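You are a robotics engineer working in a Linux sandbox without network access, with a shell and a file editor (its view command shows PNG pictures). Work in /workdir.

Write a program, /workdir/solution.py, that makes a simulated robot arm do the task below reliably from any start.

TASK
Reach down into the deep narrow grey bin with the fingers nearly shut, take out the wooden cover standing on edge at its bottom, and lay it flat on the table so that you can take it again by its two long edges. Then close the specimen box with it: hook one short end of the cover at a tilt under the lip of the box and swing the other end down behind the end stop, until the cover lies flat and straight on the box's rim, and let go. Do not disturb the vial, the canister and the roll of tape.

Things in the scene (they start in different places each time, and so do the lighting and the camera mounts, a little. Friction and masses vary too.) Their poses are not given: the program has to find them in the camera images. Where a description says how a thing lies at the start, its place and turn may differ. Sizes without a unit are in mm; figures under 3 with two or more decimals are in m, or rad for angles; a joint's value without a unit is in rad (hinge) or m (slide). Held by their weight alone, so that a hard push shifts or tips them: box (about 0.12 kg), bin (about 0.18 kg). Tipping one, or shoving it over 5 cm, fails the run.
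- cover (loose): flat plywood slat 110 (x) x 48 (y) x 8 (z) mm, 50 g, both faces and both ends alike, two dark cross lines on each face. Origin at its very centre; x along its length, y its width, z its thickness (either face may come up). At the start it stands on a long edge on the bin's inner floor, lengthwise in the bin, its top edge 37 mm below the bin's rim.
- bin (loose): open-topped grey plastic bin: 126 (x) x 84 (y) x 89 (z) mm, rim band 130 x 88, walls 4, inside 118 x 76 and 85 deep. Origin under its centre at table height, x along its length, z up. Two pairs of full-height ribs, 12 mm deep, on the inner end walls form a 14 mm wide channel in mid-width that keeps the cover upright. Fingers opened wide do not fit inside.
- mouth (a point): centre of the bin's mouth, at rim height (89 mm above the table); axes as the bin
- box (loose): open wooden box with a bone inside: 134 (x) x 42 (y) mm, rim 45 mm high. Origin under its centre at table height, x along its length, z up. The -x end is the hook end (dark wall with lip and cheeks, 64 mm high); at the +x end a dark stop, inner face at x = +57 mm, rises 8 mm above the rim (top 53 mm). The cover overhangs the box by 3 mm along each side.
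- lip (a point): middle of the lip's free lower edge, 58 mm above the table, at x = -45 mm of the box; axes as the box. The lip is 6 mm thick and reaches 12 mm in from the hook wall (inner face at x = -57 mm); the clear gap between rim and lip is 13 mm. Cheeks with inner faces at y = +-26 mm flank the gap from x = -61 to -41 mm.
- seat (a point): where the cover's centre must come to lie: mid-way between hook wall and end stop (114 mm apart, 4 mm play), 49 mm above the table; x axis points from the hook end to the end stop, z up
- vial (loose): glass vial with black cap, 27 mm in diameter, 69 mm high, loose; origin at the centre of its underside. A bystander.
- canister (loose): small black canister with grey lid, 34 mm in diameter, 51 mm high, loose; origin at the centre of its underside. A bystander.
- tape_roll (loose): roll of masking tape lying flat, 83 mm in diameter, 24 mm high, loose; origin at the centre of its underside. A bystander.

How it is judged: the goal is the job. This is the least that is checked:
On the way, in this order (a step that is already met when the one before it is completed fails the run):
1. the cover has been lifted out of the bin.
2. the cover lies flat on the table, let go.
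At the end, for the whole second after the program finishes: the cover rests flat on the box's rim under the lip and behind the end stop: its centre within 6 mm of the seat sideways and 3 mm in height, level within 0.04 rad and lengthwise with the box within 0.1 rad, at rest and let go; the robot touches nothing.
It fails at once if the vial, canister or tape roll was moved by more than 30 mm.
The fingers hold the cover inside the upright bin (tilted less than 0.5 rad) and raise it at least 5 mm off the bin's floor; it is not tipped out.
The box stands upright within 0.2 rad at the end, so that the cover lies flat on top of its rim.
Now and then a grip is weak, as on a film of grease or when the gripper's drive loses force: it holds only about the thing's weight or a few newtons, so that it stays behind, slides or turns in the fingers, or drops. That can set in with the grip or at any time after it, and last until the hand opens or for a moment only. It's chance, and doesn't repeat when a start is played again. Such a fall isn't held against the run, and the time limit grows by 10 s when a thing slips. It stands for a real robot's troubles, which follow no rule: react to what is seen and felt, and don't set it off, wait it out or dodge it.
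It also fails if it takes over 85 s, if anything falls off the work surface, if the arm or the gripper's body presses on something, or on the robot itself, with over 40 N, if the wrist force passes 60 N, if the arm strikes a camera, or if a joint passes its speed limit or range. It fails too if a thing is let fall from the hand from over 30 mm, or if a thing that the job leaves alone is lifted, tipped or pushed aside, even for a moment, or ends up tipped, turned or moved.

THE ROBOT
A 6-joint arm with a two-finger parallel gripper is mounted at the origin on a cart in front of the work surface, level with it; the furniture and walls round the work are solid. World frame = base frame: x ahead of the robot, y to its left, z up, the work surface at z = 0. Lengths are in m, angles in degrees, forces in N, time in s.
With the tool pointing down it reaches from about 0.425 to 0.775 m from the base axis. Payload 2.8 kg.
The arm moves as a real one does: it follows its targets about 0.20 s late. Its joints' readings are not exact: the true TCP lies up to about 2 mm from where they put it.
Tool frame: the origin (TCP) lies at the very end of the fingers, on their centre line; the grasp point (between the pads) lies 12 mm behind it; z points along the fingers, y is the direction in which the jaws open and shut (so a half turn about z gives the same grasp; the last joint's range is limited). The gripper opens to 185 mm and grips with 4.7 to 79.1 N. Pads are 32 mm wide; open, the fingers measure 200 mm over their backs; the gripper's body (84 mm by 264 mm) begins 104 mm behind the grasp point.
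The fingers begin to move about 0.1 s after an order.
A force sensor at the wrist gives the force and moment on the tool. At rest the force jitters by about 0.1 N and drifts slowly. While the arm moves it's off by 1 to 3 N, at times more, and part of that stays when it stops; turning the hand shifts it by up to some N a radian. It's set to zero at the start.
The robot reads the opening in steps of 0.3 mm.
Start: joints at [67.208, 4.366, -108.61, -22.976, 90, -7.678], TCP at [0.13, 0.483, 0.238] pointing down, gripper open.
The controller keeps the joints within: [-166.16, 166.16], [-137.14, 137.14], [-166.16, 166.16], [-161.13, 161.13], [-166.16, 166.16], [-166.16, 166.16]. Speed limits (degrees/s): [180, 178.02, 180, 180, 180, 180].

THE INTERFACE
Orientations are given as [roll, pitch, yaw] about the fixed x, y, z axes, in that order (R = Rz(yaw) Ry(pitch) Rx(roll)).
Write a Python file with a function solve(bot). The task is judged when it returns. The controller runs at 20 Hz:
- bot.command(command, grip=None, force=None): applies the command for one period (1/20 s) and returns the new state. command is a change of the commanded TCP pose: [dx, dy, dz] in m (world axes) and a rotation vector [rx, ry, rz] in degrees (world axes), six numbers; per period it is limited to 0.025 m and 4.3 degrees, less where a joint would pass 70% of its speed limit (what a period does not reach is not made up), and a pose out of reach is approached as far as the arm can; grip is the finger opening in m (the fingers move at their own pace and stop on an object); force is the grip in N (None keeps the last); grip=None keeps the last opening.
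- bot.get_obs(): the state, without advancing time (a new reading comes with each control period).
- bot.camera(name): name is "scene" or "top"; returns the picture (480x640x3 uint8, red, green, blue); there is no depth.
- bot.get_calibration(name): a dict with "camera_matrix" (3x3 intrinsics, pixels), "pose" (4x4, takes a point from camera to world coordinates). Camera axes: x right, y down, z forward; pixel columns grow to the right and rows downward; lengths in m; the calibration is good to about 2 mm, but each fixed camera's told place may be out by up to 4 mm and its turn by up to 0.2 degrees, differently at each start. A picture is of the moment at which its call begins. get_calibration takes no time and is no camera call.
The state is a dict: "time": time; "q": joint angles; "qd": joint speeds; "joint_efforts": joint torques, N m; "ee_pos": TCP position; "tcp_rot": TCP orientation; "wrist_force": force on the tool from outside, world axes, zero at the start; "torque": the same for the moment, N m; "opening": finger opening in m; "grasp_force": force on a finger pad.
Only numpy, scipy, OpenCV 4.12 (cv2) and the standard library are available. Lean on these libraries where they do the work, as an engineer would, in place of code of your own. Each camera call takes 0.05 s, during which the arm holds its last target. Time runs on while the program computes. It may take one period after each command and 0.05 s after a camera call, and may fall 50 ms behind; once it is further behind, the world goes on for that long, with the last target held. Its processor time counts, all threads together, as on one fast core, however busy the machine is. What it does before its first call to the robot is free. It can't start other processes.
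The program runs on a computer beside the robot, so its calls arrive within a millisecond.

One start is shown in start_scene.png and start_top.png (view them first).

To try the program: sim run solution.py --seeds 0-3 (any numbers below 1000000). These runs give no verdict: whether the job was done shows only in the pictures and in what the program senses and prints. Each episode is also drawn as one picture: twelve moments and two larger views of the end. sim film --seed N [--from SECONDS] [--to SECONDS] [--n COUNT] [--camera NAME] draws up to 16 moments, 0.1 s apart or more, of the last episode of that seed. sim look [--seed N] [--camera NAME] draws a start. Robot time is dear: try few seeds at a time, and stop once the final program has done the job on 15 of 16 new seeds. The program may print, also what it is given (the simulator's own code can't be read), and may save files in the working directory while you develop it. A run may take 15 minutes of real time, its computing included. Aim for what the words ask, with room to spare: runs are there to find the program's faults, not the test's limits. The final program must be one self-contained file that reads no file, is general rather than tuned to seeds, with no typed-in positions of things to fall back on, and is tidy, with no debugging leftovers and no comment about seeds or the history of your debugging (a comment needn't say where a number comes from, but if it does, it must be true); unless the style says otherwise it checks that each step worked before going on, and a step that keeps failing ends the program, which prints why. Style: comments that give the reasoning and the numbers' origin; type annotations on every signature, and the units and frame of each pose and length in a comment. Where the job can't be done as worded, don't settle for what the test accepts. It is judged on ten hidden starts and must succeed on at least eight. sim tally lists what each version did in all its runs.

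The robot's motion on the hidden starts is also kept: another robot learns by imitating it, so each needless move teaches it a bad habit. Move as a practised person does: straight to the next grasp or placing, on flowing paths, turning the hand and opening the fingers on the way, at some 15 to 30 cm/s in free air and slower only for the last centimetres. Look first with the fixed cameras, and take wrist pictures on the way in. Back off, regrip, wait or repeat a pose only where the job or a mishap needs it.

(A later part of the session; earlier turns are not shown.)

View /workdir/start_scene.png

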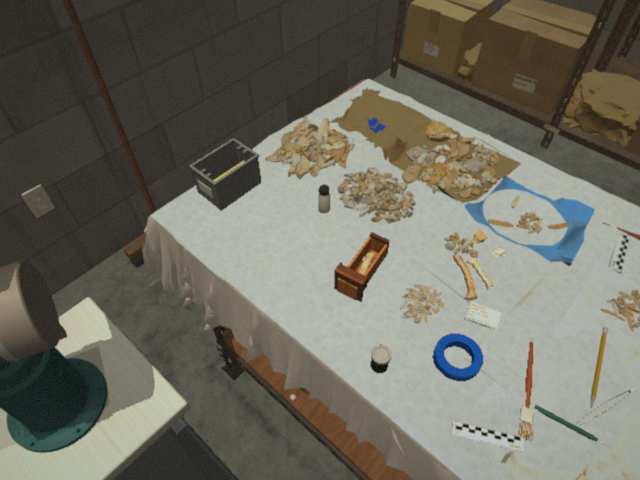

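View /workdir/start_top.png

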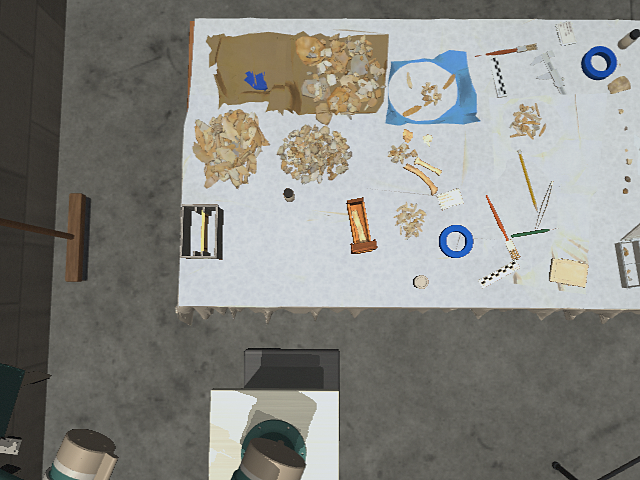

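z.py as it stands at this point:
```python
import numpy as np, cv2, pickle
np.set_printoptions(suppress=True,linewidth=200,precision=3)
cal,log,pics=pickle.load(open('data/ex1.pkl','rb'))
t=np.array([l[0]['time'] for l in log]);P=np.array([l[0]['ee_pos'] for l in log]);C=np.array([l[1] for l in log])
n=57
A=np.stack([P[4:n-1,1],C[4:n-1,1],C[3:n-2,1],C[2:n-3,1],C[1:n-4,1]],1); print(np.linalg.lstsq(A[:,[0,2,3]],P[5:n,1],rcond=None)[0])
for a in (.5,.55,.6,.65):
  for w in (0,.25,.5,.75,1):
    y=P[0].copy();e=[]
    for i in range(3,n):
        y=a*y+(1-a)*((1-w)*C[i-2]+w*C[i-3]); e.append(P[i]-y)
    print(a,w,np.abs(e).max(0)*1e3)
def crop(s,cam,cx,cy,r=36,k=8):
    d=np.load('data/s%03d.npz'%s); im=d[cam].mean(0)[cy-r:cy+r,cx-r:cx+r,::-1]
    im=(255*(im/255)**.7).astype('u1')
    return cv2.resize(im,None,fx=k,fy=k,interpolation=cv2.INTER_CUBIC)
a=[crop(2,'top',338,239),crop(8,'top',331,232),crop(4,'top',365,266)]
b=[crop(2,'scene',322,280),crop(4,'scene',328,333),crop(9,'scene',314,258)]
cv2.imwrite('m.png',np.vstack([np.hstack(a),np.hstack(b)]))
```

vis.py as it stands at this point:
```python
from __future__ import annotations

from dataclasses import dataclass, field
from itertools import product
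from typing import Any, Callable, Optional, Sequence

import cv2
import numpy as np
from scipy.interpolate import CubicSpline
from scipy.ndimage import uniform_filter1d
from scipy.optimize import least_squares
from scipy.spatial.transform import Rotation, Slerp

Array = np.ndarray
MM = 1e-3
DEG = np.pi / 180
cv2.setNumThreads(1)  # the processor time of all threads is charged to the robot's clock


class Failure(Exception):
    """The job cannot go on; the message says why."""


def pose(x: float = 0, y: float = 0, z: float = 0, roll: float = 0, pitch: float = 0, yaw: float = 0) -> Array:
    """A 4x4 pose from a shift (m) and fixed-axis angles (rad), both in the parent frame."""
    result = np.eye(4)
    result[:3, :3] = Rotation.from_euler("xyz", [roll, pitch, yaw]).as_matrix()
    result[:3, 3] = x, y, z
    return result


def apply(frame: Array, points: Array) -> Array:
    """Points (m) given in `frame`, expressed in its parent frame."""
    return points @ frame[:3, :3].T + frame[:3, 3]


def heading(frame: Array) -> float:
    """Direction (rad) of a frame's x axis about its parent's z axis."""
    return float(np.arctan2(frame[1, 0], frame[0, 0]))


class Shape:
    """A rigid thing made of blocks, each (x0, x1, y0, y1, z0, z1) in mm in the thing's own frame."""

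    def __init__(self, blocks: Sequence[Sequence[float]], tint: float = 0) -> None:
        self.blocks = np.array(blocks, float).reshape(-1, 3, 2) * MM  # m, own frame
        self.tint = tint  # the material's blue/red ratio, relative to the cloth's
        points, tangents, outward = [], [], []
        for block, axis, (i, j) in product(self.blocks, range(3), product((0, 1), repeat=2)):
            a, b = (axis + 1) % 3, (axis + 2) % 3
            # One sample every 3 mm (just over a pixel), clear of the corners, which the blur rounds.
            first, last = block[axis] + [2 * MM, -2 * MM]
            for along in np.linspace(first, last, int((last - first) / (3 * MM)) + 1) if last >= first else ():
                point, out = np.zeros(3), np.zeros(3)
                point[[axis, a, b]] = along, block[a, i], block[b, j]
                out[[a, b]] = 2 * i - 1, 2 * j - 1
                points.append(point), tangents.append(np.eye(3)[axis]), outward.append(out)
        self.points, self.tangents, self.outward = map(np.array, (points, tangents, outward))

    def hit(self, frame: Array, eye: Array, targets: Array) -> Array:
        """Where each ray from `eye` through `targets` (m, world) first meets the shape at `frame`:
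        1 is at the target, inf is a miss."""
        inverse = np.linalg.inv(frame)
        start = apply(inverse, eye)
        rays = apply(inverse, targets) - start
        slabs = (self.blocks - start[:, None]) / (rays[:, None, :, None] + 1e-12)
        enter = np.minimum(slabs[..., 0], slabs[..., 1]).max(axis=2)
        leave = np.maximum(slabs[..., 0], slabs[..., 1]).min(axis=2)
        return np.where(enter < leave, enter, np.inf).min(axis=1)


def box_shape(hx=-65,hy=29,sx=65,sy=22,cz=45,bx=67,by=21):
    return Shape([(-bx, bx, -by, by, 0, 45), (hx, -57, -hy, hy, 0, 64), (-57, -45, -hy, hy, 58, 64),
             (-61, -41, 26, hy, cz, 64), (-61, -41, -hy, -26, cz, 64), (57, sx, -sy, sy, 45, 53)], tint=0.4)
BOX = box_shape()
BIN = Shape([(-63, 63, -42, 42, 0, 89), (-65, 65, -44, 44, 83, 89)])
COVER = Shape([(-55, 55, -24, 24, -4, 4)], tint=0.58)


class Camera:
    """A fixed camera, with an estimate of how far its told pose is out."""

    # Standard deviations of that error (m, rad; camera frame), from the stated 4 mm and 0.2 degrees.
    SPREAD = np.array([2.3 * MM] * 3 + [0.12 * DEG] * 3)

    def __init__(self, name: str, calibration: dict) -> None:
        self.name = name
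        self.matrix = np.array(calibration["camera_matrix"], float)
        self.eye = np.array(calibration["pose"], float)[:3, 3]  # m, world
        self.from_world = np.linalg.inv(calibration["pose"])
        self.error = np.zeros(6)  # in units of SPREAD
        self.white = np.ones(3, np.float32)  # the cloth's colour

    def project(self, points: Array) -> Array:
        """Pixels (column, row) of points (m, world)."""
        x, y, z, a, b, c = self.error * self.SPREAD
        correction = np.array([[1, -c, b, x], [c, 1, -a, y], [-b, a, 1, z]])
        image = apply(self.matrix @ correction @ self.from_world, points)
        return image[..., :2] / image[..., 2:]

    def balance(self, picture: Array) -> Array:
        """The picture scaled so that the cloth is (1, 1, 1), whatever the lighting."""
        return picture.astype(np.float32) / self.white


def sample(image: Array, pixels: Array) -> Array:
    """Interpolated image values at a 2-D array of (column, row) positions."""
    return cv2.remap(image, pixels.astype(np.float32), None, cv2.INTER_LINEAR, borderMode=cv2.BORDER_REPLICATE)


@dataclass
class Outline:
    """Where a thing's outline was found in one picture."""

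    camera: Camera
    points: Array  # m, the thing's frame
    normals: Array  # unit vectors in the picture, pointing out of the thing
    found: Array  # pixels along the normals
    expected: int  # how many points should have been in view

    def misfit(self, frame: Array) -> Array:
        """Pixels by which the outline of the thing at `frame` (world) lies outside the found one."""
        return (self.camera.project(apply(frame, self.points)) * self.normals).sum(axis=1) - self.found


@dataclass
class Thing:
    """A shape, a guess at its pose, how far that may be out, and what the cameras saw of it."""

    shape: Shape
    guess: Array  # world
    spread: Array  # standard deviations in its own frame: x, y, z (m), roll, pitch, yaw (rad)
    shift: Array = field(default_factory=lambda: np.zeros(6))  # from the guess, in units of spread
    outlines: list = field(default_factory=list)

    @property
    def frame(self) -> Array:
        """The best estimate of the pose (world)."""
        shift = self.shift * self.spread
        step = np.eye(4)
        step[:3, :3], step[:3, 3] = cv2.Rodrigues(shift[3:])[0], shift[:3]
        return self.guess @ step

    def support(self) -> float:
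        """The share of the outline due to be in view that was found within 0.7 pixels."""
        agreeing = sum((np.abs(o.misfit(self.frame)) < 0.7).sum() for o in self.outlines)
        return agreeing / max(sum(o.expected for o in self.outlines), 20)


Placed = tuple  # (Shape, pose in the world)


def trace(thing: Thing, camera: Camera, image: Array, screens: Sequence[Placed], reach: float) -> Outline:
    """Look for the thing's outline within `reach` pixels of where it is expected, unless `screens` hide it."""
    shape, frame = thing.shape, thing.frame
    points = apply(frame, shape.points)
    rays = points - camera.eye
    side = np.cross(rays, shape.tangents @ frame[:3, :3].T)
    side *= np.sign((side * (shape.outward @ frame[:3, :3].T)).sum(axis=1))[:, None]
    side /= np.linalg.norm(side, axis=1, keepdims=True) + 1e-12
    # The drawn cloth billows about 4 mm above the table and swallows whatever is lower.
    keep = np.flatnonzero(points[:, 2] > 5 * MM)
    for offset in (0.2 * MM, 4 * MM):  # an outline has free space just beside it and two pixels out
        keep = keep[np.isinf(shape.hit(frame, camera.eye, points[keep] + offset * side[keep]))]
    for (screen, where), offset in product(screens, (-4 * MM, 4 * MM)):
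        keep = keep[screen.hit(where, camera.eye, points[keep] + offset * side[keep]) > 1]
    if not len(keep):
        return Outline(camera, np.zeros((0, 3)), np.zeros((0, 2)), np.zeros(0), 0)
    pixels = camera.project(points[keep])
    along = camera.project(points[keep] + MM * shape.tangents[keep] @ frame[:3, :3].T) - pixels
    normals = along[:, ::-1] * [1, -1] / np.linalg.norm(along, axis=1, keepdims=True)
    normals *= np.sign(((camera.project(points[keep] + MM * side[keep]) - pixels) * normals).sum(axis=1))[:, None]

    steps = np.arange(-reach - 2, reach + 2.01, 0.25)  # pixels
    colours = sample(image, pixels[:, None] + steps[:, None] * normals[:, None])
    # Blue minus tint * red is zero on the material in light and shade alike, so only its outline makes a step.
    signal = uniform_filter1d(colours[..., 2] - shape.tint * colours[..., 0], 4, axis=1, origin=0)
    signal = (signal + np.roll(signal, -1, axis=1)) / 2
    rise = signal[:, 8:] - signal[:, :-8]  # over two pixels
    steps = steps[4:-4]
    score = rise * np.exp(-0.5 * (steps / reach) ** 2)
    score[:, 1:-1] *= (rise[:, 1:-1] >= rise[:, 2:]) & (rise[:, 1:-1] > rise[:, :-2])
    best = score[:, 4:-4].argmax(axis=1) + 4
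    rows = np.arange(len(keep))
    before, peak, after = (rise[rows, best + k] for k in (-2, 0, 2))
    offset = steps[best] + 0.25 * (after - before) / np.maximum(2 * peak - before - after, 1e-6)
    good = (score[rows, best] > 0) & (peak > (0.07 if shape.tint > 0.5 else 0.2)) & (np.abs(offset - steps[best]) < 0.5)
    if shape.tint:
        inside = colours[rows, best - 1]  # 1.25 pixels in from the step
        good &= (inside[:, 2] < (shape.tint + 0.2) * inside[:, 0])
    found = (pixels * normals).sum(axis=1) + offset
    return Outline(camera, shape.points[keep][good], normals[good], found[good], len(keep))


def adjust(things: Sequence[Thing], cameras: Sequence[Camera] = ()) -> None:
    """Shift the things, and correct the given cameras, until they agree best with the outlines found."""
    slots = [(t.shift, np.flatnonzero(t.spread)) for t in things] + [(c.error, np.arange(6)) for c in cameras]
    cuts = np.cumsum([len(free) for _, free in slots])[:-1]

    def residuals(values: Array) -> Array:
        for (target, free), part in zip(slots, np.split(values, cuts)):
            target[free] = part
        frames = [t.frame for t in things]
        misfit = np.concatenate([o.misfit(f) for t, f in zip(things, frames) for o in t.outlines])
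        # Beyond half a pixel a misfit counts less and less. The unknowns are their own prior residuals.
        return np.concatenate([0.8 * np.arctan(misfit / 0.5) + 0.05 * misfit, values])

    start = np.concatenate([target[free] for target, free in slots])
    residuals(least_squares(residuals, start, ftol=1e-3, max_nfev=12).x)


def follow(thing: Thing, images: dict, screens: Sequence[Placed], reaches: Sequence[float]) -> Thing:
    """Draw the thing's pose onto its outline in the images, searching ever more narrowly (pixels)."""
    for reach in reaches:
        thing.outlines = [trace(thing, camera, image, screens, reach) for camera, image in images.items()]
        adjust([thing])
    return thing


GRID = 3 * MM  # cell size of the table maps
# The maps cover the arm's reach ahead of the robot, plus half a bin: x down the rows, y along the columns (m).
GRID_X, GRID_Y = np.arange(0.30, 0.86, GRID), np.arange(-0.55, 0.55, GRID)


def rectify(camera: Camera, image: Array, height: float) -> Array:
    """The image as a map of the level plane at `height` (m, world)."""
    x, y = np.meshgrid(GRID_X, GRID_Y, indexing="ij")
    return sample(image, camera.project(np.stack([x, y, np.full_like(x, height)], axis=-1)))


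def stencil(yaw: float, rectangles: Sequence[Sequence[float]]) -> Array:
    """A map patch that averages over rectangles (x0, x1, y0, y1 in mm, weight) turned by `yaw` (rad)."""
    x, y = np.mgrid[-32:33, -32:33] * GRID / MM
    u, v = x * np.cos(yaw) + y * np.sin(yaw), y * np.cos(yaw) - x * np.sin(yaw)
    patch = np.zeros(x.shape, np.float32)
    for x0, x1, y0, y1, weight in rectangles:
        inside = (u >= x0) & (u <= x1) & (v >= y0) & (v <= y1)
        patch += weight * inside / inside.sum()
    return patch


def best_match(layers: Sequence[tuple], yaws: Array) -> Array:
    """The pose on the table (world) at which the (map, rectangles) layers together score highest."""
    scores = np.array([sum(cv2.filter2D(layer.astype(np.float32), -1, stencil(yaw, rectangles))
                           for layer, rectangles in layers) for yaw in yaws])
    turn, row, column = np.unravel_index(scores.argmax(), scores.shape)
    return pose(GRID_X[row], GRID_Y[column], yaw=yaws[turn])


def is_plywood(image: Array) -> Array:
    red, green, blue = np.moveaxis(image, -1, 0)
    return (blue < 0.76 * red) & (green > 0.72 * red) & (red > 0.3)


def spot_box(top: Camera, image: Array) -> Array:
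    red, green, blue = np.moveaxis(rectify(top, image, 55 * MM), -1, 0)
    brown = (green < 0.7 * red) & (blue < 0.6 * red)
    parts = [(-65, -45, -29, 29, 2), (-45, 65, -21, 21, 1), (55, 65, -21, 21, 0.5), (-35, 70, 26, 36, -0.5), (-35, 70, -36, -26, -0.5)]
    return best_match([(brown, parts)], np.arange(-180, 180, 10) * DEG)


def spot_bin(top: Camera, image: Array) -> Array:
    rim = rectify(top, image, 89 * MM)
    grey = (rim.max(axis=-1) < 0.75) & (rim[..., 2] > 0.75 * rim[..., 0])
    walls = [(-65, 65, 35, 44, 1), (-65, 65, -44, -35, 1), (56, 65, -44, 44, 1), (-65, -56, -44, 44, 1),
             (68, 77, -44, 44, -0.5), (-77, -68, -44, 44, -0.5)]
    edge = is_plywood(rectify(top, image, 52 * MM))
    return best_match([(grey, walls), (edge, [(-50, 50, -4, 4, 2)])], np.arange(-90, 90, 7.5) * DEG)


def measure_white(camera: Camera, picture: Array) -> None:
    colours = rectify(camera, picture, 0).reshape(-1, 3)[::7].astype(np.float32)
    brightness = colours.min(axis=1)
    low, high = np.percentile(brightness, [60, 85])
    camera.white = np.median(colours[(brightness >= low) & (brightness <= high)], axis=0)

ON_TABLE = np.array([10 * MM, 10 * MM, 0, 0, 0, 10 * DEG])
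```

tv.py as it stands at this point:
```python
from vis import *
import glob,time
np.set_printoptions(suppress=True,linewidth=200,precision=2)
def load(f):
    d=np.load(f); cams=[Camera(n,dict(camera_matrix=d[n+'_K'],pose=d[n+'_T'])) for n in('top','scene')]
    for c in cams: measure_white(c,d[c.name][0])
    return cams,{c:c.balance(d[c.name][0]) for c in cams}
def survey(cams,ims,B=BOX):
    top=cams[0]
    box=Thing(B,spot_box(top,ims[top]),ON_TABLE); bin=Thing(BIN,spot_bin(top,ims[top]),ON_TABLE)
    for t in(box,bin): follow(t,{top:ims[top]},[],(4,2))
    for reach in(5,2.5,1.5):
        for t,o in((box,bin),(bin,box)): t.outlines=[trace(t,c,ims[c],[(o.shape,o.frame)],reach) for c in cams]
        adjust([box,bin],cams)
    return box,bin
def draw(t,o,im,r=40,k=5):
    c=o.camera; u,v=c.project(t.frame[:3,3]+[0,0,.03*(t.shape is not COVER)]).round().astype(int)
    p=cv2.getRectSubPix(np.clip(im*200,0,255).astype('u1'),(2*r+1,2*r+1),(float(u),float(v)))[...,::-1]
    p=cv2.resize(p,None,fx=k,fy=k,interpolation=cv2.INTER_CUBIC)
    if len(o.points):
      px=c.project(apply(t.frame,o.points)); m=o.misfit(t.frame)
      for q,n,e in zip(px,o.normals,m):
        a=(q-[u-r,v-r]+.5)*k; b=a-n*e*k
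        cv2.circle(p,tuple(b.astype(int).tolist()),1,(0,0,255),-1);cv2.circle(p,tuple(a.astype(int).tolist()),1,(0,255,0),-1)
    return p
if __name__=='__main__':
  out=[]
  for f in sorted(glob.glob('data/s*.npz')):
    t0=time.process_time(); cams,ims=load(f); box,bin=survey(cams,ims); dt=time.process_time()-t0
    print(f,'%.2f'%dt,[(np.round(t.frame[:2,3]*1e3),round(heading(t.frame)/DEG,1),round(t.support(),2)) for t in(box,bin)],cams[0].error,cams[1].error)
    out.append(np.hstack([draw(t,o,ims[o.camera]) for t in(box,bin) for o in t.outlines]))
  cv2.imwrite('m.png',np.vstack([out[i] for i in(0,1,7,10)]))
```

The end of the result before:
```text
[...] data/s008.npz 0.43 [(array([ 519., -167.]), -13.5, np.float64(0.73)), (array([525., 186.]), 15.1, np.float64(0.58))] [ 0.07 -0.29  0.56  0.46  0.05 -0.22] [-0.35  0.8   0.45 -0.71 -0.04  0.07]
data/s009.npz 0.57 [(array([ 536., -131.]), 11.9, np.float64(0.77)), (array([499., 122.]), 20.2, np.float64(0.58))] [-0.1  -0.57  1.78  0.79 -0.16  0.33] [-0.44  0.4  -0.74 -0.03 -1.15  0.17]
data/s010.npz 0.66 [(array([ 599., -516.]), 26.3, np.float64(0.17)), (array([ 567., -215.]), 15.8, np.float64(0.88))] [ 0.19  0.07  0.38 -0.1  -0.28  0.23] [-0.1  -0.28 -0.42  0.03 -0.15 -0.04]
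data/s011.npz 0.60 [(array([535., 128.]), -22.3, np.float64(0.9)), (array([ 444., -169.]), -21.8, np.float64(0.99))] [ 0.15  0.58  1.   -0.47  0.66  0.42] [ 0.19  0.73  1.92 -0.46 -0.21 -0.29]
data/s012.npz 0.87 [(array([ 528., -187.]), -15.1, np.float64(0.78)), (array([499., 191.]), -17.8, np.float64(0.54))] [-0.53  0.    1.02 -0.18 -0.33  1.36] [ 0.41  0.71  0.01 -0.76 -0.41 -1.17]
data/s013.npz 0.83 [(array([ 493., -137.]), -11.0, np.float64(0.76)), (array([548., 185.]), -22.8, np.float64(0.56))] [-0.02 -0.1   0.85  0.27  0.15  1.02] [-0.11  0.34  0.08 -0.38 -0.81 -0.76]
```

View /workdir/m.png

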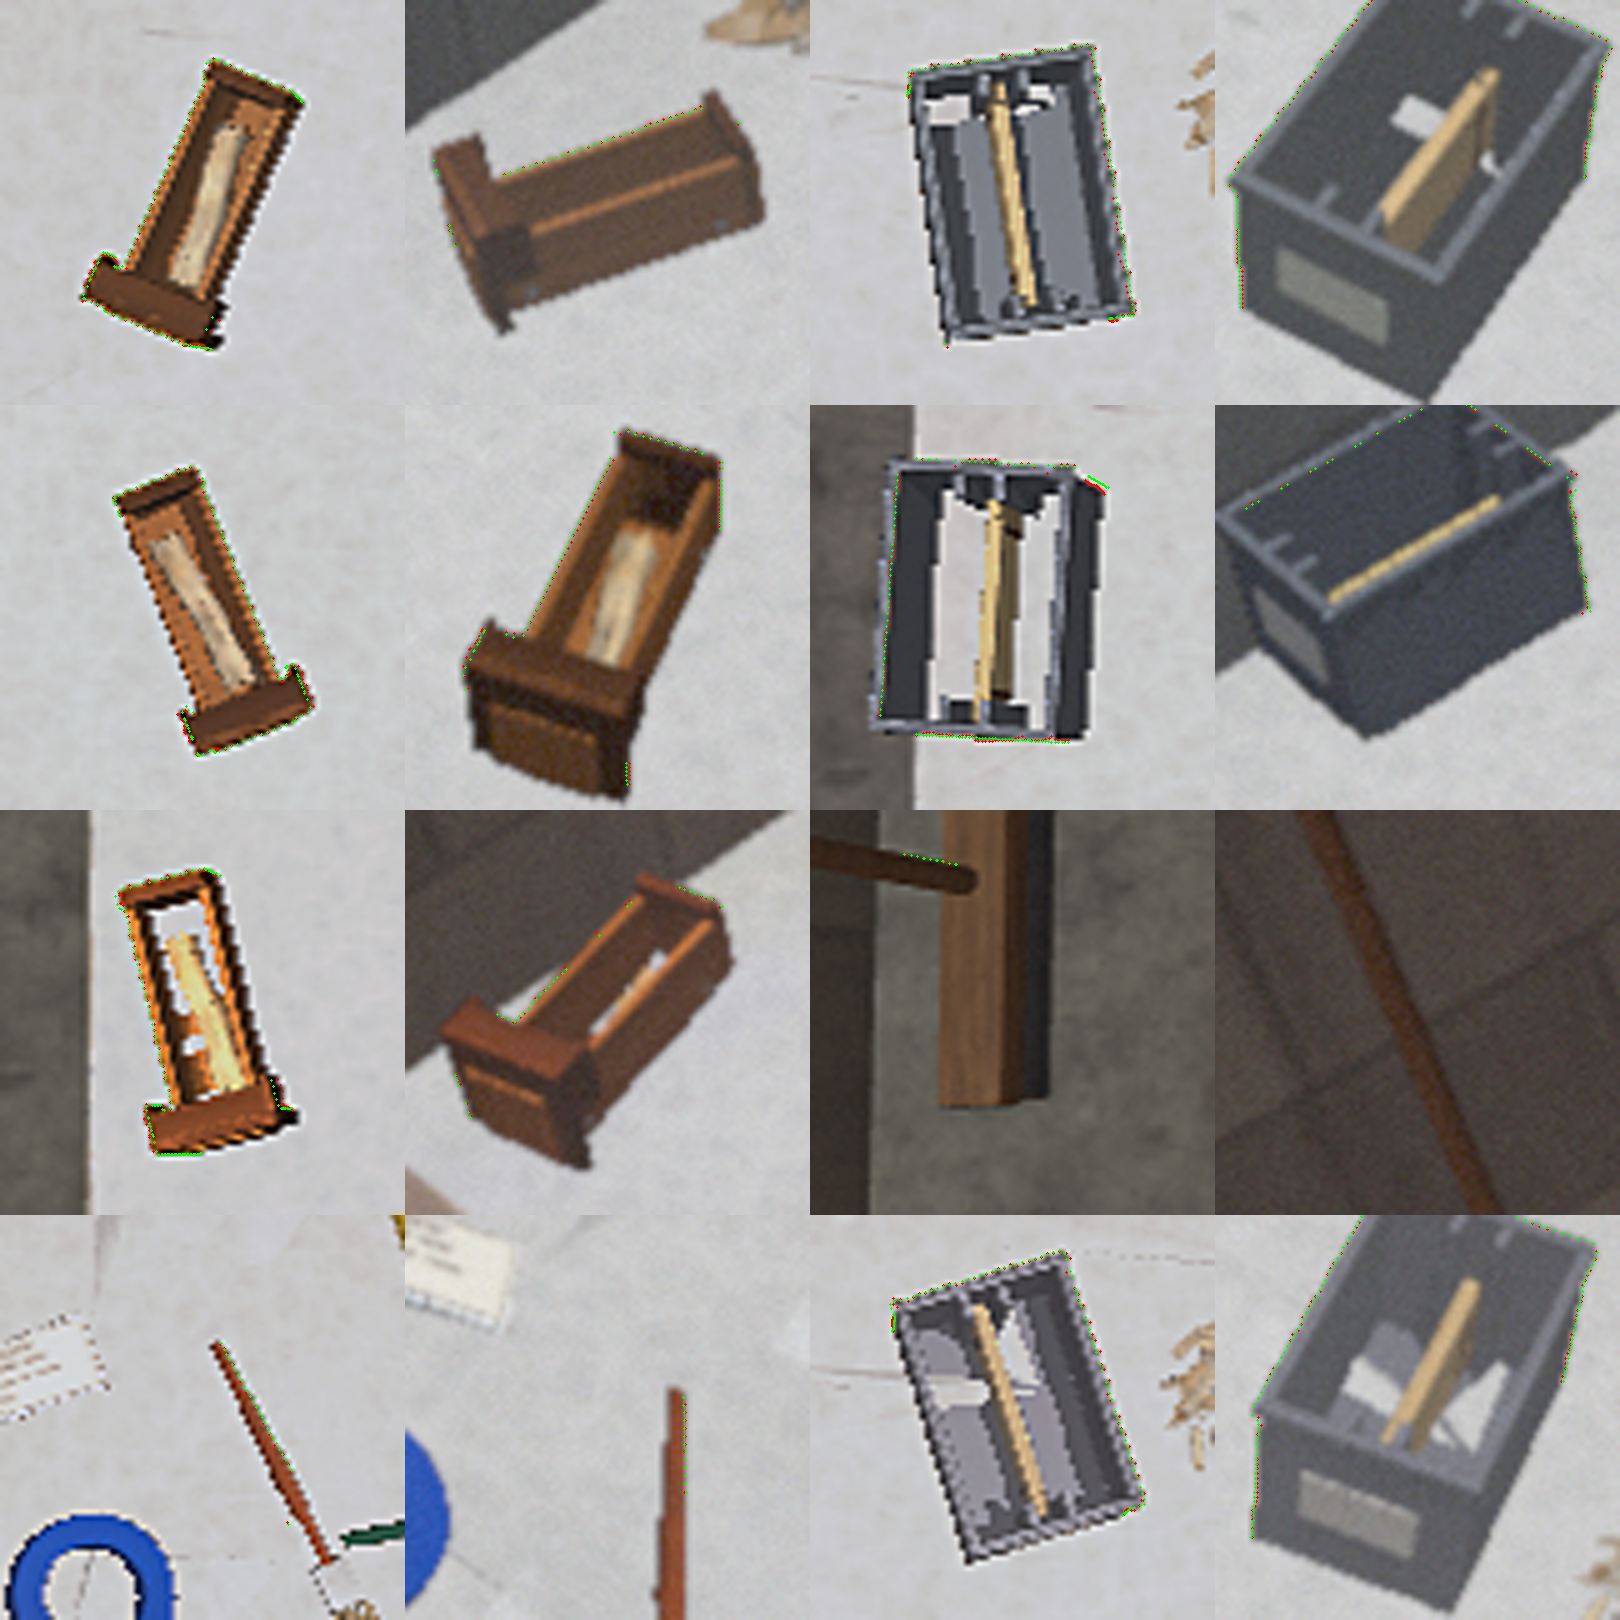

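```bash
cd /workdir; python3 - <<'E'
s=open('vis.py').read()
s=s.replace('''    # The drawn cloth billows about 4 mm above the table and swallows whatever is lower.
    keep = np.flatnonzero(points[:, 2] > 5 * MM)
''','''    # The cloth swallows whatever is lower than itself; the line it leaves is only of use from steeply above.
    steep = np.hypot(rays[:, 0], rays[:, 1]) < -0.3 * rays[:, 2]
    keep = np.flatnonzero((points[:, 2] > CLOTH + 2 * MM) | steep|ALL[0])
''')
s=s.replace('''    pixels = camera.project(points[keep])
''','''    points[:, 2] = np.maximum(points[:, 2], CLOTH)
    pixels = camera.project(points[keep])
''')
s=s.replace("shape.points[keep][good], normals","apply(np.linalg.inv(frame), points[keep][good]), normals")
s=s.replace('''        good &= (inside[:, 2] < (shape.tint + 0.2) * inside[:, 0])
''','''        good &= inside[:, 0] - inside[:, 2] > 0.05
    if shape is not COVER:
        good &= colours[rows, best + 12, 2] > 0.75
''')
s=s.replace("class Camera:","CLOTH = 3.5 * MM\nALL=[False]\nclass Camera:")
a=s.index('def is_plywood'); b=s.index('def measure_white')
s=s[:a]+'''def is_cloth(image: Array) -> Array:
    red, green, blue = np.moveaxis(image, -1, 0)
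    return (np.minimum(red, blue) > 0.82) & (np.abs(red - blue) < 0.1)


def is_plywood(image: Array) -> Array:
    red, green, blue = np.moveaxis(image, -1, 0)
    return (red - blue > 0.13) & (green - blue > 1.1 * (red - green)) & (green > 0.35)


def spot_box(top: Camera, image: Array) -> Array:
    view = rectify(top, image, 55 * MM)
    red, green, blue = np.moveaxis(view, -1, 0)
    wood = (red - blue > 0.08) & (blue < 0.6)
    body = [(-65, -45, -29, 29, 2), (-45, 55, -21, 21, 1), (55, 65, -21, 21, 1)]
    around = [(-35, 70, 27, 36, 1), (-35, 70, -36, -27, 1), (-80, -72, -29, 29, 0.5), (72, 80, -29, 29, 0.5)]
    return best_match([(wood, body), (is_cloth(view), around)], np.arange(-180, 180, 10) * DEG)


def spot_bin(top: Camera, image: Array) -> Array:
    rim = rectify(top, image, 89 * MM)
    grey = (rim[..., 2] < 0.8) & (np.abs(rim[..., 0] - rim[..., 2]) < 0.1)
    walls = [(-65, 65, 35, 44, 1), (-65, 65, -44, -35, 1), (56, 65, -44, 44, 1), (-65, -56, -44, 44, 1)]
    around = [(68, 80, -44, 44, 1), (-80, -68, -44, 44, 1)]
    edge = is_plywood(rectify(top, image, 52 * MM))
    return best_match([(grey, walls), (is_cloth(rim), around), (edge, [(-50, 50, -4, 4, 2)])],
                      np.arange(-90, 90, 7.5) * DEG)


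'''+s[b:]
open('vis.py','w').write(s)
E
python3 tv.py; cat > tg.py <<'E'
from tv import *
import vis, collections
acc=collections.defaultdict(list); hs=[]
for f in sorted(glob.glob('data/s*.npz')):
    cams,ims=load(f); box,bin=survey(cams,ims)
    for nm,t in(('box',box),('bin',bin)):
      for c in cams:
        vis.ALL[0]=True; o=trace(t,c,ims[c],[],2); vis.ALL[0]=False
        m=o.misfit(t.frame); P=np.round(o.points*1e3,1); g=collections.defaultdict(list)
        V=set(np.round(np.abs(t.shape.blocks).ravel()*1e3,1))|{3.5}
        for p,e in zip(P,m):
            near=[np.abs(np.abs(t.shape.blocks[:,k]).ravel()*1e3-abs(p[k])).min()<.05 or (k==2 and p[k]==3.5) for k in range(3)]
            g[(nm,c.name)+tuple(float(p[k]) if near[k] else '*' for k in range(3))].append(e)
        for k,v in g.items():
            if len(v)>=2: acc[k].append((np.median(v),len(v)))
for k in sorted(acc,key=str):
    a=np.array(acc[k])
    if len(a)>2: print(k,len(a),'n=%.0f mean %.2f sd %.2f'%(a[:,1].mean(),a[:,0].mean(),a[:,0].std()))
E
python3 tg.py
```

```text
data/s000.npz 0.72 [(array([536., 119.]), -22.9, np.float64(0.93)), (array([ 533., -212.]), 8.5, np.float64(0.94))] [-0.33 -0.38  0.98  0.08 -0.27  0.23] [-0.06  0.66 -0.01  0.27 -1.22  0.64]
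data/s001.npz 1.01 [(array([ 464., -148.]), 20.6, np.float64(0.84)), (array([521., 198.]), -4.1, np.float64(0.49))] [-0.69  0.32  0.41 -0.51 -0.63  0.51] [ 0.78  0.25  0.12 -0.32  0.25 -0.33]
data/s002.npz 1.03 [(array([ 508., -153.]), 3.4, np.float64(0.84)), (array([513., 124.]), -22.8, np.float64(0.76))] [ 0.49  0.14 -0.8  -0.28  0.83  0.34] [-0.31  0.31  1.46 -0.97 -0.06 -0.63]
data/s003.npz 1.03 [(array([492., 151.]), -19.3, np.float64(0.87)), (array([ 483., -214.]), -21.4, np.float64(0.9))] [ 0.37 -0.35  0.7   0.06  0.62  0.21] [-0.73  1.13  1.58 -0.4  -0.82 -0.12]
data/s004.npz 1.03 [(array([ 450., -230.]), -9.9, np.float64(0.89)), (array([546., 185.]), -21.3, np.float64(0.59))] [-0.05  0.34  1.12 -0.44  0.04  1.1 ] [ 0.28  0.27  0.8  -0.26 -0.67 -0.64]
data/s005.npz 1.08 [(array([551., 128.]), -19.6, np.float64(0.91)), (array([ 493., -206.]), -14.2, np.float64(0.87))] [-0.46  0.66  1.2  -0.36  0.41  1.69] [ 0.7   0.48  1.07  0.03 -1.09 -0.9 ]
data/s006.npz 1.04 [(array([520., 153.]), -5.7, np.float64(0.83)), (array([ 541., -199.]), -4.9, np.float64(0.77))] [ 0.31  0.23 -0.27 -0.73  0.44  0.68] [-0.08  0.13  1.34  0.17 -0.69 -0.35]
data/s007.npz 1.03 [(array([463., 186.]), 13.7, np.float64(0.7)), (array([ 579., -164.]), -6.0, np.float64(0.74))] [ 0.47  0.52 -0.3  -0.9   0.38  0.58] [ 0.03  0.03  1.71 -0.19  0.15 -0.82]
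data/s008.npz 1.05 [(array([ 520., -166.]), -13.4, np.float64(0.86)), (array([530., 194.]), 15.2, np.float64(0.52))] [ 0.28 -0.11  0.09  0.37  0.21 -0.47] [-0.33  1.    1.36 -0.9   0.16  0.29]
data/s009.npz 1.06 [(array([ 537., -130.]), 11.9, np.float64(0.81)), (array([503., 130.]), 20.5, np.float64(0.79))] [ 0.04 -0.41  1.01  0.57  0.07  0.71] [-0.43  0.65  0.31 -0.3  -1.24 -0.21]
data/s010.npz 1.00 [(array([516.,  95.]), -16.6, np.float64(0.9)), (array([ 567., -216.]), 15.8, np.float64(0.9))] [-0.04  0.09  0.72 -0.33 -0.16  0.01] [ 0.08 -0.12 -0.02  0.38 -0.6   0.55]
data/s011.npz 0.96 [(array([535., 128.]), -22.1, np.float64(0.91)), (array([ 444., -169.]), -21.8, np.float64(0.99))] [ 0.2   0.65  1.04 -0.44  0.56  0.49] [ 0.16  0.59  1.95 -0.63 -0.28 -0.32]
data/s012.npz 1.04 [(array([ 528., -187.]), -15.2, np.float64(0.83)), (array([502., 197.]), -18.0, np.float64(0.52))] [-0.55  0.09  0.38 -0.15 -0.27  0.58] [ 0.51  0.82  0.47 -0.53 -0.19 -0.28]
data/s013.npz 1.02 [(array([ 493., -137.]), -11.0, np.float64(0.86)), (array([550., 190.]), -23.3, np.float64(0.57))] [ 0.16 -0.06  0.22  0.46  0.06  0.34] [-0.21  0.3   0.47 -0.35 -0.37 -0.26]
('bin', 'scene', '*', -42.0, 3.5) 14 n=41 mean 0.57 sd 0.46
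('bin', 'scene', '*', 44.0, 89.0) 9 n=33 mean 0.06 sd 0.28
('bin', 'scene', -63.0, '*', 3.5) 14 n=26 mean 0.57 sd 0.50
('bin', 'scene', -63.0, 42.0, '*') 10 n=22 mean 0.25 sd 0.20
('bin', 'scene', 63.0, -42.0, '*') 14 n=25 mean 0.15 sd 0.09
('bin', 'scene', 65.0, '*', 89.0) 12 n=19 mean -0.11 sd 0.15
('bin', 'top', '*', -42.0, 3.5) 7 n=41 mean 0.00 sd 0.05
('bin', 'top', '*', -44.0, 89.0) 7 n=35 mean -0.07 sd 0.12
('bin', 'top', '*', 44.0, 83.0) 5 n=40 mean 0.01 sd 0.04
('bin', 'top', '*', 44.0, 89.0) 9 n=31 mean 0.04 sd 0.09
('bin', 'top', -63.0, '*', 3.5) 8 n=24 mean -0.23 sd 0.14
('bin', 'top', -63.0, -42.0, '*') 10 n=16 mean 0.14 sd 0.29
('bin', 'top', -63.0, 42.0, '*') 5 n=15 mean 0.01 sd 0.13
('bin', 'top', -65.0, '*', 83.0) 5 n=18 mean -0.15 sd 0.13
('bin', 'top', -65.0, '*', 89.0) 8 n=18 mean -0.11 sd 0.12
('bin', 'top', 63.0, -42.0, '*') 7 n=23 mean 0.02 sd 0.11
('bin', 'top', 65.0, '*', 89.0) 14 n=24 mean -0.07 sd 0.13
('box', 'scene', '*', -21.0, 3.5) 14 n=38 mean 0.57 sd 0.20
('box', 'scene', '*', -29.0, 3.5) 3 n=2 mean -0.26 sd 0.07
('box', 'scene', '*', 21.0, 45.0) 14 n=30 mean 0.07 sd 0.10
('box', 'scene', '*', 22.0, 53.0) 13 n=2 mean 0.62 sd 0.29
('box', 'scene', '*', 29.0, 64.0) 11 n=11 mean -0.40 sd 0.17
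('box', 'scene', -41.0, 26.0, '*') 13 n=3 mean 0.56 sd 0.23
('box', 'scene', -45.0, '*', 64.0) 12 n=3 mean 0.20 sd 0.29
('box', 'scene', -57.0, -29.0, '*') 11 n=5 mean -0.22 sd 0.39
('box', 'scene', -65.0, '*', 3.5) 12 n=3 mean 0.66 sd 0.37
('box', 'scene', -65.0, -21.0, 3.5) 13 n=2 mean 0.28 sd 0.33
('box', 'scene', -65.0, 29.0, '*') 14 n=15 mean 0.27 sd 0.14
('box', 'scene', -67.0, '*', 3.5) 14 n=13 mean 0.70 sd 0.32
('box', 'scene', -67.0, 21.0, '*') 5 n=13 mean 0.35 sd 0.10
('box', 'scene', 57.0, 22.0, '*') 13 n=2 mean 0.85 sd 0.37
('box', 'scene', 65.0, '*', 53.0) 14 n=13 mean 0.10 sd 0.11
('box', 'scene', 67.0, '*', 45.0) 3 n=2 mean 0.11 sd 0.10
('box', 'scene', 67.0, -21.0, '*') 14 n=13 mean 0.50 sd 0.23
('box', 'top', '*', -21.0, 3.5) 8 n=37 mean 0.06 sd 0.07
('box', 'top', '*', -21.0, 45.0) 7 n=33 mean 0.07 sd 0.06
('box', 'top', '*', -22.0, 53.0) 7 n=2 mean 0.78 sd 0.20
('box', 'top', '*', -29.0, 45.0) 4 n=4 mean -1.47 sd 0.42
('box', 'top', '*', -29.0, 64.0) 7 n=11 mean -0.89 sd 0.25
('box', 'top', '*', 21.0, 3.5) 6 n=34 mean 0.17 sd 0.06
('box', 'top', '*', 21.0, 45.0) 9 n=33 mean 0.26 sd 0.11
('box', 'top', '*', 22.0, 45.0) 5 n=2 mean 0.36 sd 0.20
('box', 'top', '*', 22.0, 53.0) 13 n=2 mean 0.49 sd 0.28
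('box', 'top', '*', 29.0, 3.5) 4 n=2 mean -0.29 sd 0.18
('box', 'top', '*', 29.0, 45.0) 6 n=6 mean -0.50 sd 0.21
('box', 'top', '*', 29.0, 58.0) 5 n=3 mean -0.46 sd 0.12
('box', 'top', '*', 29.0, 64.0) 13 n=11 mean -0.43 sd 0.16
('box', 'top', -41.0, -26.0, '*') 7 n=5 mean 0.53 sd 0.41
('box', 'top', -41.0, -29.0, '*') 3 n=4 mean -0.44 sd 0.63
('box', 'top', -41.0, 26.0, '*') 12 n=4 mean 0.21 sd 0.44
('box', 'top', -41.0, 29.0, '*') 13 n=4 mean -0.10 sd 0.44
('box', 'top', -45.0, '*', 58.0) 3 n=2 mean 0.01 sd 0.07
('box', 'top', -45.0, '*', 64.0) 6 n=2 mean -0.02 sd 0.12
('box', 'top', -57.0, -29.0, '*') 7 n=4 mean -0.50 sd 0.43
('box', 'top', -57.0, 29.0, '*') 6 n=14 mean -0.18 sd 0.27
('box', 'top', -61.0, 29.0, '*') 4 n=5 mean -0.36 sd 0.30
('box', 'top', -65.0, '*', 3.5) 7 n=3 mean 0.16 sd 0.17
('box', 'top', -65.0, '*', 64.0) 6 n=3 mean 0.04 sd 0.13
('box', 'top', -65.0, -29.0, '*') 12 n=16 mean -0.00 sd 0.18
('box', 'top', -65.0, 29.0, '*') 13 n=11 mean -0.12 sd 0.31
('box', 'top', -67.0, '*', 3.5) 8 n=13 mean 0.07 sd 0.08
('box', 'top', -67.0, '*', 45.0) 6 n=13 mean 0.10 sd 0.05
('box', 'top', -67.0, -21.0, '*') 13 n=11 mean 0.26 sd 0.19
('box', 'top', -67.0, 21.0, '*') 11 n=8 mean 0.32 sd 0.48
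('box', 'top', 57.0, -22.0, '*') 7 n=2 mean 0.70 sd 0.38
('box', 'top', 57.0, 22.0, '*') 13 n=2 mean 0.66 sd 0.51
('box', 'top', 65.0, 22.0, '*') 7 n=2 mean 0.36 sd 0.26
('box', 'top', 67.0, '*', 45.0) 14 n=13 mean 0.05 sd 0.08
('box', 'top', 67.0, -21.0, '*') 8 n=12 mean 0.02 sd 0.24
('box', 'top', 67.0, 21.0, '*') 5 n=5 mean -0.08 sd 0.22
```

```bash
cd /workdir; python3 - <<'E'
s=open('vis.py').read()
a=s.index('def box_shape'); b=s.index('BIN = ')
s=s[:a]+'''BOX = Shape([(-67, 67, -21, 21, 0, 45), (-65, -57, -30, 30, 0, 64), (-57, -45, -30, 30, 58, 64),
             (-61, -41, 26, 31, 40, 64), (-61, -41, -31, -26, 40, 64), (57, 65, -21, 21, 45, 53)], tint=0.4)
'''+s[b:]
s=s.replace("CLOTH = 3.5","CLOTH = 4").replace("sum(axis=1) + offset","sum(axis=1) + offset + 0.15")
open('vis.py','w').write(s)
E
sed -i 's/3\.5/4.0/g' tg.py; python3 tg.py | grep box; python3 -m cProfile -s cumtime tv.py | grep -E "vis.py|filter2D|least_sq"
```

```text
('box', 'scene', '*', -21.0, 4.0) 14 n=37 mean 0.28 sd 0.21
('box', 'scene', '*', -30.0, 4.0) 5 n=2 mean -0.09 sd 0.09
('box', 'scene', '*', 21.0, 45.0) 14 n=30 mean -0.03 sd 0.07
('box', 'scene', '*', 21.0, 53.0) 13 n=2 mean 0.28 sd 0.20
('box', 'scene', '*', 31.0, 64.0) 11 n=6 mean 0.13 sd 0.11
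('box', 'scene', -41.0, 26.0, '*') 13 n=4 mean 0.43 sd 0.21
('box', 'scene', -45.0, '*', 64.0) 12 n=3 mean 0.11 sd 0.24
('box', 'scene', -57.0, -30.0, '*') 9 n=6 mean 0.19 sd 0.23
('box', 'scene', -65.0, '*', 4.0) 13 n=4 mean 0.24 sd 0.28
('box', 'scene', -65.0, 30.0, '*') 14 n=16 mean 0.30 sd 0.14
('box', 'scene', -67.0, '*', 4.0) 14 n=13 mean 0.43 sd 0.27
('box', 'scene', -67.0, 21.0, '*') 5 n=11 mean 0.29 sd 0.08
('box', 'scene', 57.0, 21.0, '*') 13 n=2 mean 0.50 sd 0.29
('box', 'scene', 65.0, '*', 53.0) 14 n=12 mean 0.08 sd 0.11
('box', 'scene', 67.0, '*', 45.0) 4 n=2 mean 0.15 sd 0.10
('box', 'scene', 67.0, -21.0, '*') 14 n=13 mean 0.35 sd 0.13
('box', 'top', '*', -21.0, 4.0) 8 n=34 mean 0.00 sd 0.08
('box', 'top', '*', -21.0, 45.0) 7 n=34 mean -0.02 sd 0.05
('box', 'top', '*', -21.0, 53.0) 7 n=2 mean 0.10 sd 0.16
('box', 'top', '*', -31.0, 40.0) 7 n=4 mean -0.56 sd 0.23
('box', 'top', '*', -31.0, 64.0) 7 n=6 mean 0.03 sd 0.15
('box', 'top', '*', 21.0, 4.0) 6 n=34 mean 0.01 sd 0.03
('box', 'top', '*', 21.0, 45.0) 9 n=33 mean 0.06 sd 0.06
('box', 'top', '*', 21.0, 53.0) 9 n=2 mean 0.11 sd 0.23
('box', 'top', '*', 31.0, 40.0) 6 n=6 mean -0.04 sd 0.17
('box', 'top', '*', 31.0, 64.0) 13 n=6 mean -0.03 sd 0.12
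('box', 'top', -41.0, '*', 40.0) 5 n=2 mean -0.00 sd 0.17
('box', 'top', -41.0, '*', 64.0) 7 n=2 mean 0.04 sd 0.17
('box', 'top', -41.0, -26.0, '*') 7 n=7 mean 0.23 sd 0.40
('box', 'top', -41.0, -31.0, '*') 5 n=4 mean 0.18 sd 0.31
('box', 'top', -41.0, 26.0, '*') 12 n=6 mean 0.11 sd 0.35
('box', 'top', -41.0, 31.0, '*') 11 n=6 mean 0.02 sd 0.33
('box', 'top', -45.0, '*', 58.0) 5 n=3 mean -0.34 sd 0.27
('box', 'top', -45.0, '*', 64.0) 7 n=3 mean -0.28 sd 0.25
('box', 'top', -57.0, -30.0, '*') 4 n=6 mean -0.28 sd 0.26
('box', 'top', -61.0, -31.0, '*') 6 n=6 mean -0.80 sd 0.49
('box', 'top', -61.0, 31.0, '*') 6 n=7 mean -0.18 sd 0.43
('box', 'top', -65.0, '*', 4.0) 7 n=5 mean -0.00 sd 0.14
('box', 'top', -65.0, '*', 64.0) 6 n=4 mean 0.02 sd 0.06
('box', 'top', -65.0, -30.0, '*') 11 n=17 mean 0.01 sd 0.18
('box', 'top', -65.0, 30.0, '*') 13 n=10 mean -0.15 sd 0.34
('box', 'top', -67.0, '*', 4.0) 8 n=13 mean -0.07 sd 0.10
('box', 'top', -67.0, '*', 45.0) 6 n=13 mean -0.00 sd 0.06
('box', 'top', -67.0, -21.0, '*') 12 n=11 mean 0.20 sd 0.19
('box', 'top', -67.0, 21.0, '*') 10 n=9 mean 0.16 sd 0.42
('box', 'top', 57.0, -21.0, '*') 7 n=2 mean 0.03 sd 0.38
('box', 'top', 57.0, 21.0, '*') 9 n=2 mean 0.41 sd 0.37
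('box', 'top', 65.0, 21.0, '*') 5 n=2 mean 0.03 sd 0.26
('box', 'top', 67.0, '*', 45.0) 14 n=13 mean -0.03 sd 0.10
('box', 'top', 67.0, -21.0, '*') 8 n=13 mean 0.01 sd 0.08
('box', 'top', 67.0, 21.0, '*') 7 n=11 mean 0.03 sd 0.15
       28    0.008    0.000    7.625    0.272 vis.py:246(best_match)
     2856    0.016    0.000    7.508    0.003 vis.py:248(<genexpr>)
     2016    7.087    0.004    7.087    0.004 {filter2D}
       14    0.002    0.000    3.870    0.276 vis.py:273(spot_bin)
       14    0.002    0.000    3.862    0.276 vis.py:264(spot_box)
       98    0.005    0.000    1.216    0.012 vis.py:199(adjust)
       98    0.006    0.000    1.197    0.012 least_squares.py:266(least_squares)
     4393    0.056    0.000    0.553    0.000 vis.py:204(residuals)
     4295    0.003    0.000    0.547    0.000 least_squares.py:262(__call__)
        1    0.000    0.000    0.443    0.443 vis.py:1(<module>)
     2016    0.226    0.000    0.374    0.000 vis.py:235(stencil)
      224    0.091    0.000    0.356    0.002 vis.py:153(trace)
    14150    0.035    0.000    0.345    0.000 vis.py:121(misfit)
    15004    0.150    0.000    0.283    0.000 vis.py:94(project)
       28    0.001    0.000    0.260    0.009 vis.py:216(follow)
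    31226    0.189    0.000    0.189    0.000 vis.py:32(apply)
      784    0.049    0.000    0.167    0.000 vis.py:60(hit)
       70    0.002    0.000    0.157    0.002 vis.py:229(rectify)
     8280    0.038    0.000    0.111    0.000 vis.py:136(frame)
       28    0.003    0.000    0.094    0.003 vis.py:283(measure_white)
      294    0.001    0.000    0.063    0.000 vis.py:106(sample)
       28    0.041    0.001    0.046    0.002 vis.py:101(balance)
        3    0.007    0.002    0.012    0.004 vis.py:45(__init__)
       28    0.003    0.000    0.005    0.000 vis.py:24(pose)
       28    0.004    0.000    0.005    0.000 vis.py:254(is_cloth)
       98    0.001    0.000    0.003    0.000 least_squares.py:137(check_x_scale)
       14    0.003    0.000    0.003    0.000 vis.py:259(is_plywood)
       98    0.001    0.000    0.003    0.000 least_squares.py:102(prepare_bounds)
      896    0.003    0.000    0.003    0.000 vis.py:187(<genexpr>)
       28    0.000    0.000    0.003    0.000 vis.py:144(support)
       84    0.000    0.000    0.002    0.000 vis.py:146(<genexpr>)
       28    0.000    0.000    0.002    0.000 vis.py:86(__init__)
        1    0.000    0.000    0.001    0.001 least_squares.py:1(<module>)
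       98    0.000    0.000    0.000    0.000 least_squares.py:113(check_tolerance)
      294    0.000    0.000    0.000    0.000 least_squares.py:103(<genexpr>)
      294    0.000    0.000    0.000    0.000 least_squares.py:114(check)
       28    0.000    0.000    0.000    0.000 vis.py:37(heading)
       28    0.000    0.000    0.000    0.000 vis.py:133(<lambda>)
       98    0.000    0.000    0.000    0.000 least_squares.py:257(__init__)
       98    0.000    0.000    0.000    0.000 least_squares.py:226(construct_loss_function)
       98    0.000    0.000    0.000    0.000 least_squares.py:167(check_jac_sparsity)
       84    0.000    0.000    0.000    0.000 vis.py:147(<genexpr>)
       98    0.000    0.000    0.000    0.000 least_squares.py:922(_dummy_hess)
        1    0.000    0.000    0.000    0.000 vis.py:126(Thing)
        1    0.000    0.000    0.000    0.000 vis.py:80(Camera)
        1    0.000    0.000    0.000    0.000 vis.py:42(Shape)
        1    0.000    0.000    0.000    0.000 vis.py:111(Outline)
        1    0.000    0.000    0.000    0.000 vis.py:20(Failure)
        1    0.000    0.000    0.000    0.000 least_squares.py:255(_WrapArgsKwargs)
```

```bash
cd /workdir; cat > z.py <<'E'
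from vis import *
import pickle
cal,log,pics=pickle.load(open('data/ex1.pkl','rb'))
cams={n:Camera(n,cal[n]) for n in cal}
def hand(o):
    h=o/2/MM
    return Shape([(-16,16,h,h+8,-70,0),(-16,16,-h-8,-h,-70,0),(-16,16,h,h+16,-116,-70),(-16,16,-h-16,-h,-116,-70),(-28,28,-135,135,-215,-116),(-80,-28,-18,18,-135,-95)])
ims=[]
for i,j,n in((0,1,'scene'),(4,1,'scene'),(8,1,'scene'),(12,1,'scene'),(4,2,'top'),(15,2,'top')):
    o=pics[i][0]; T=pose(*o['ee_pos'],*(o['tcp_rot']*DEG)); c=cams[n]
    u,v=c.project(o['ee_pos']+[0,0,.09]).astype(int)
    im=cv2.getRectSubPix(pics[i][j],(151,151),(float(u),float(v)))[...,::-1]
    im=cv2.resize((255*(im/255)**.6).astype('u1'),None,fx=4,fy=4,interpolation=cv2.INTER_CUBIC)
    for q in c.project(apply(T,hand(o['opening']).points)): cv2.circle(im,tuple(((q-[u-75,v-75]+.5)*4).astype(int).tolist()),1,(0,0,255),-1)
    ims.append(im)
cv2.imwrite('m.png',np.vstack([np.hstack(ims[:3]),np.hstack(ims[3:])]))
E
python3 z.py
```

View /workdir/m.png

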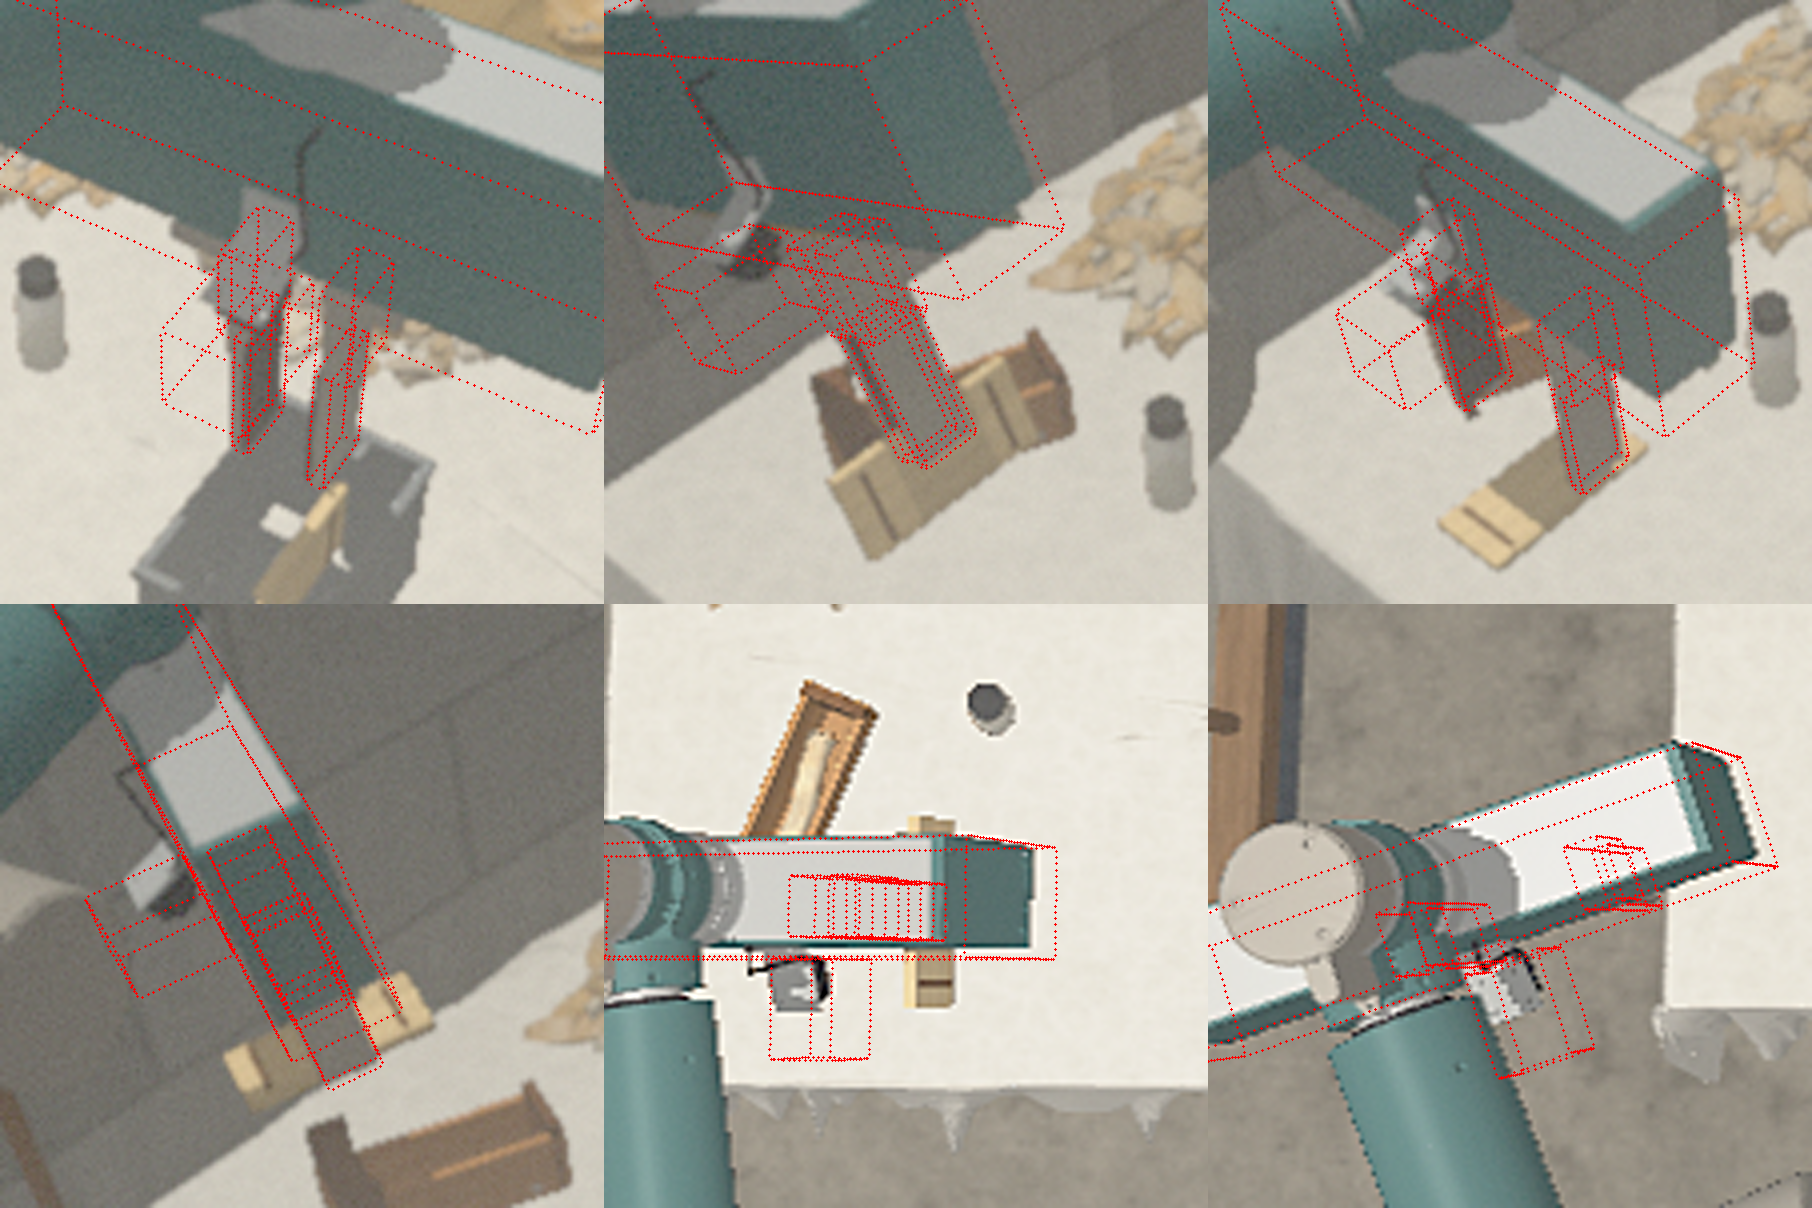

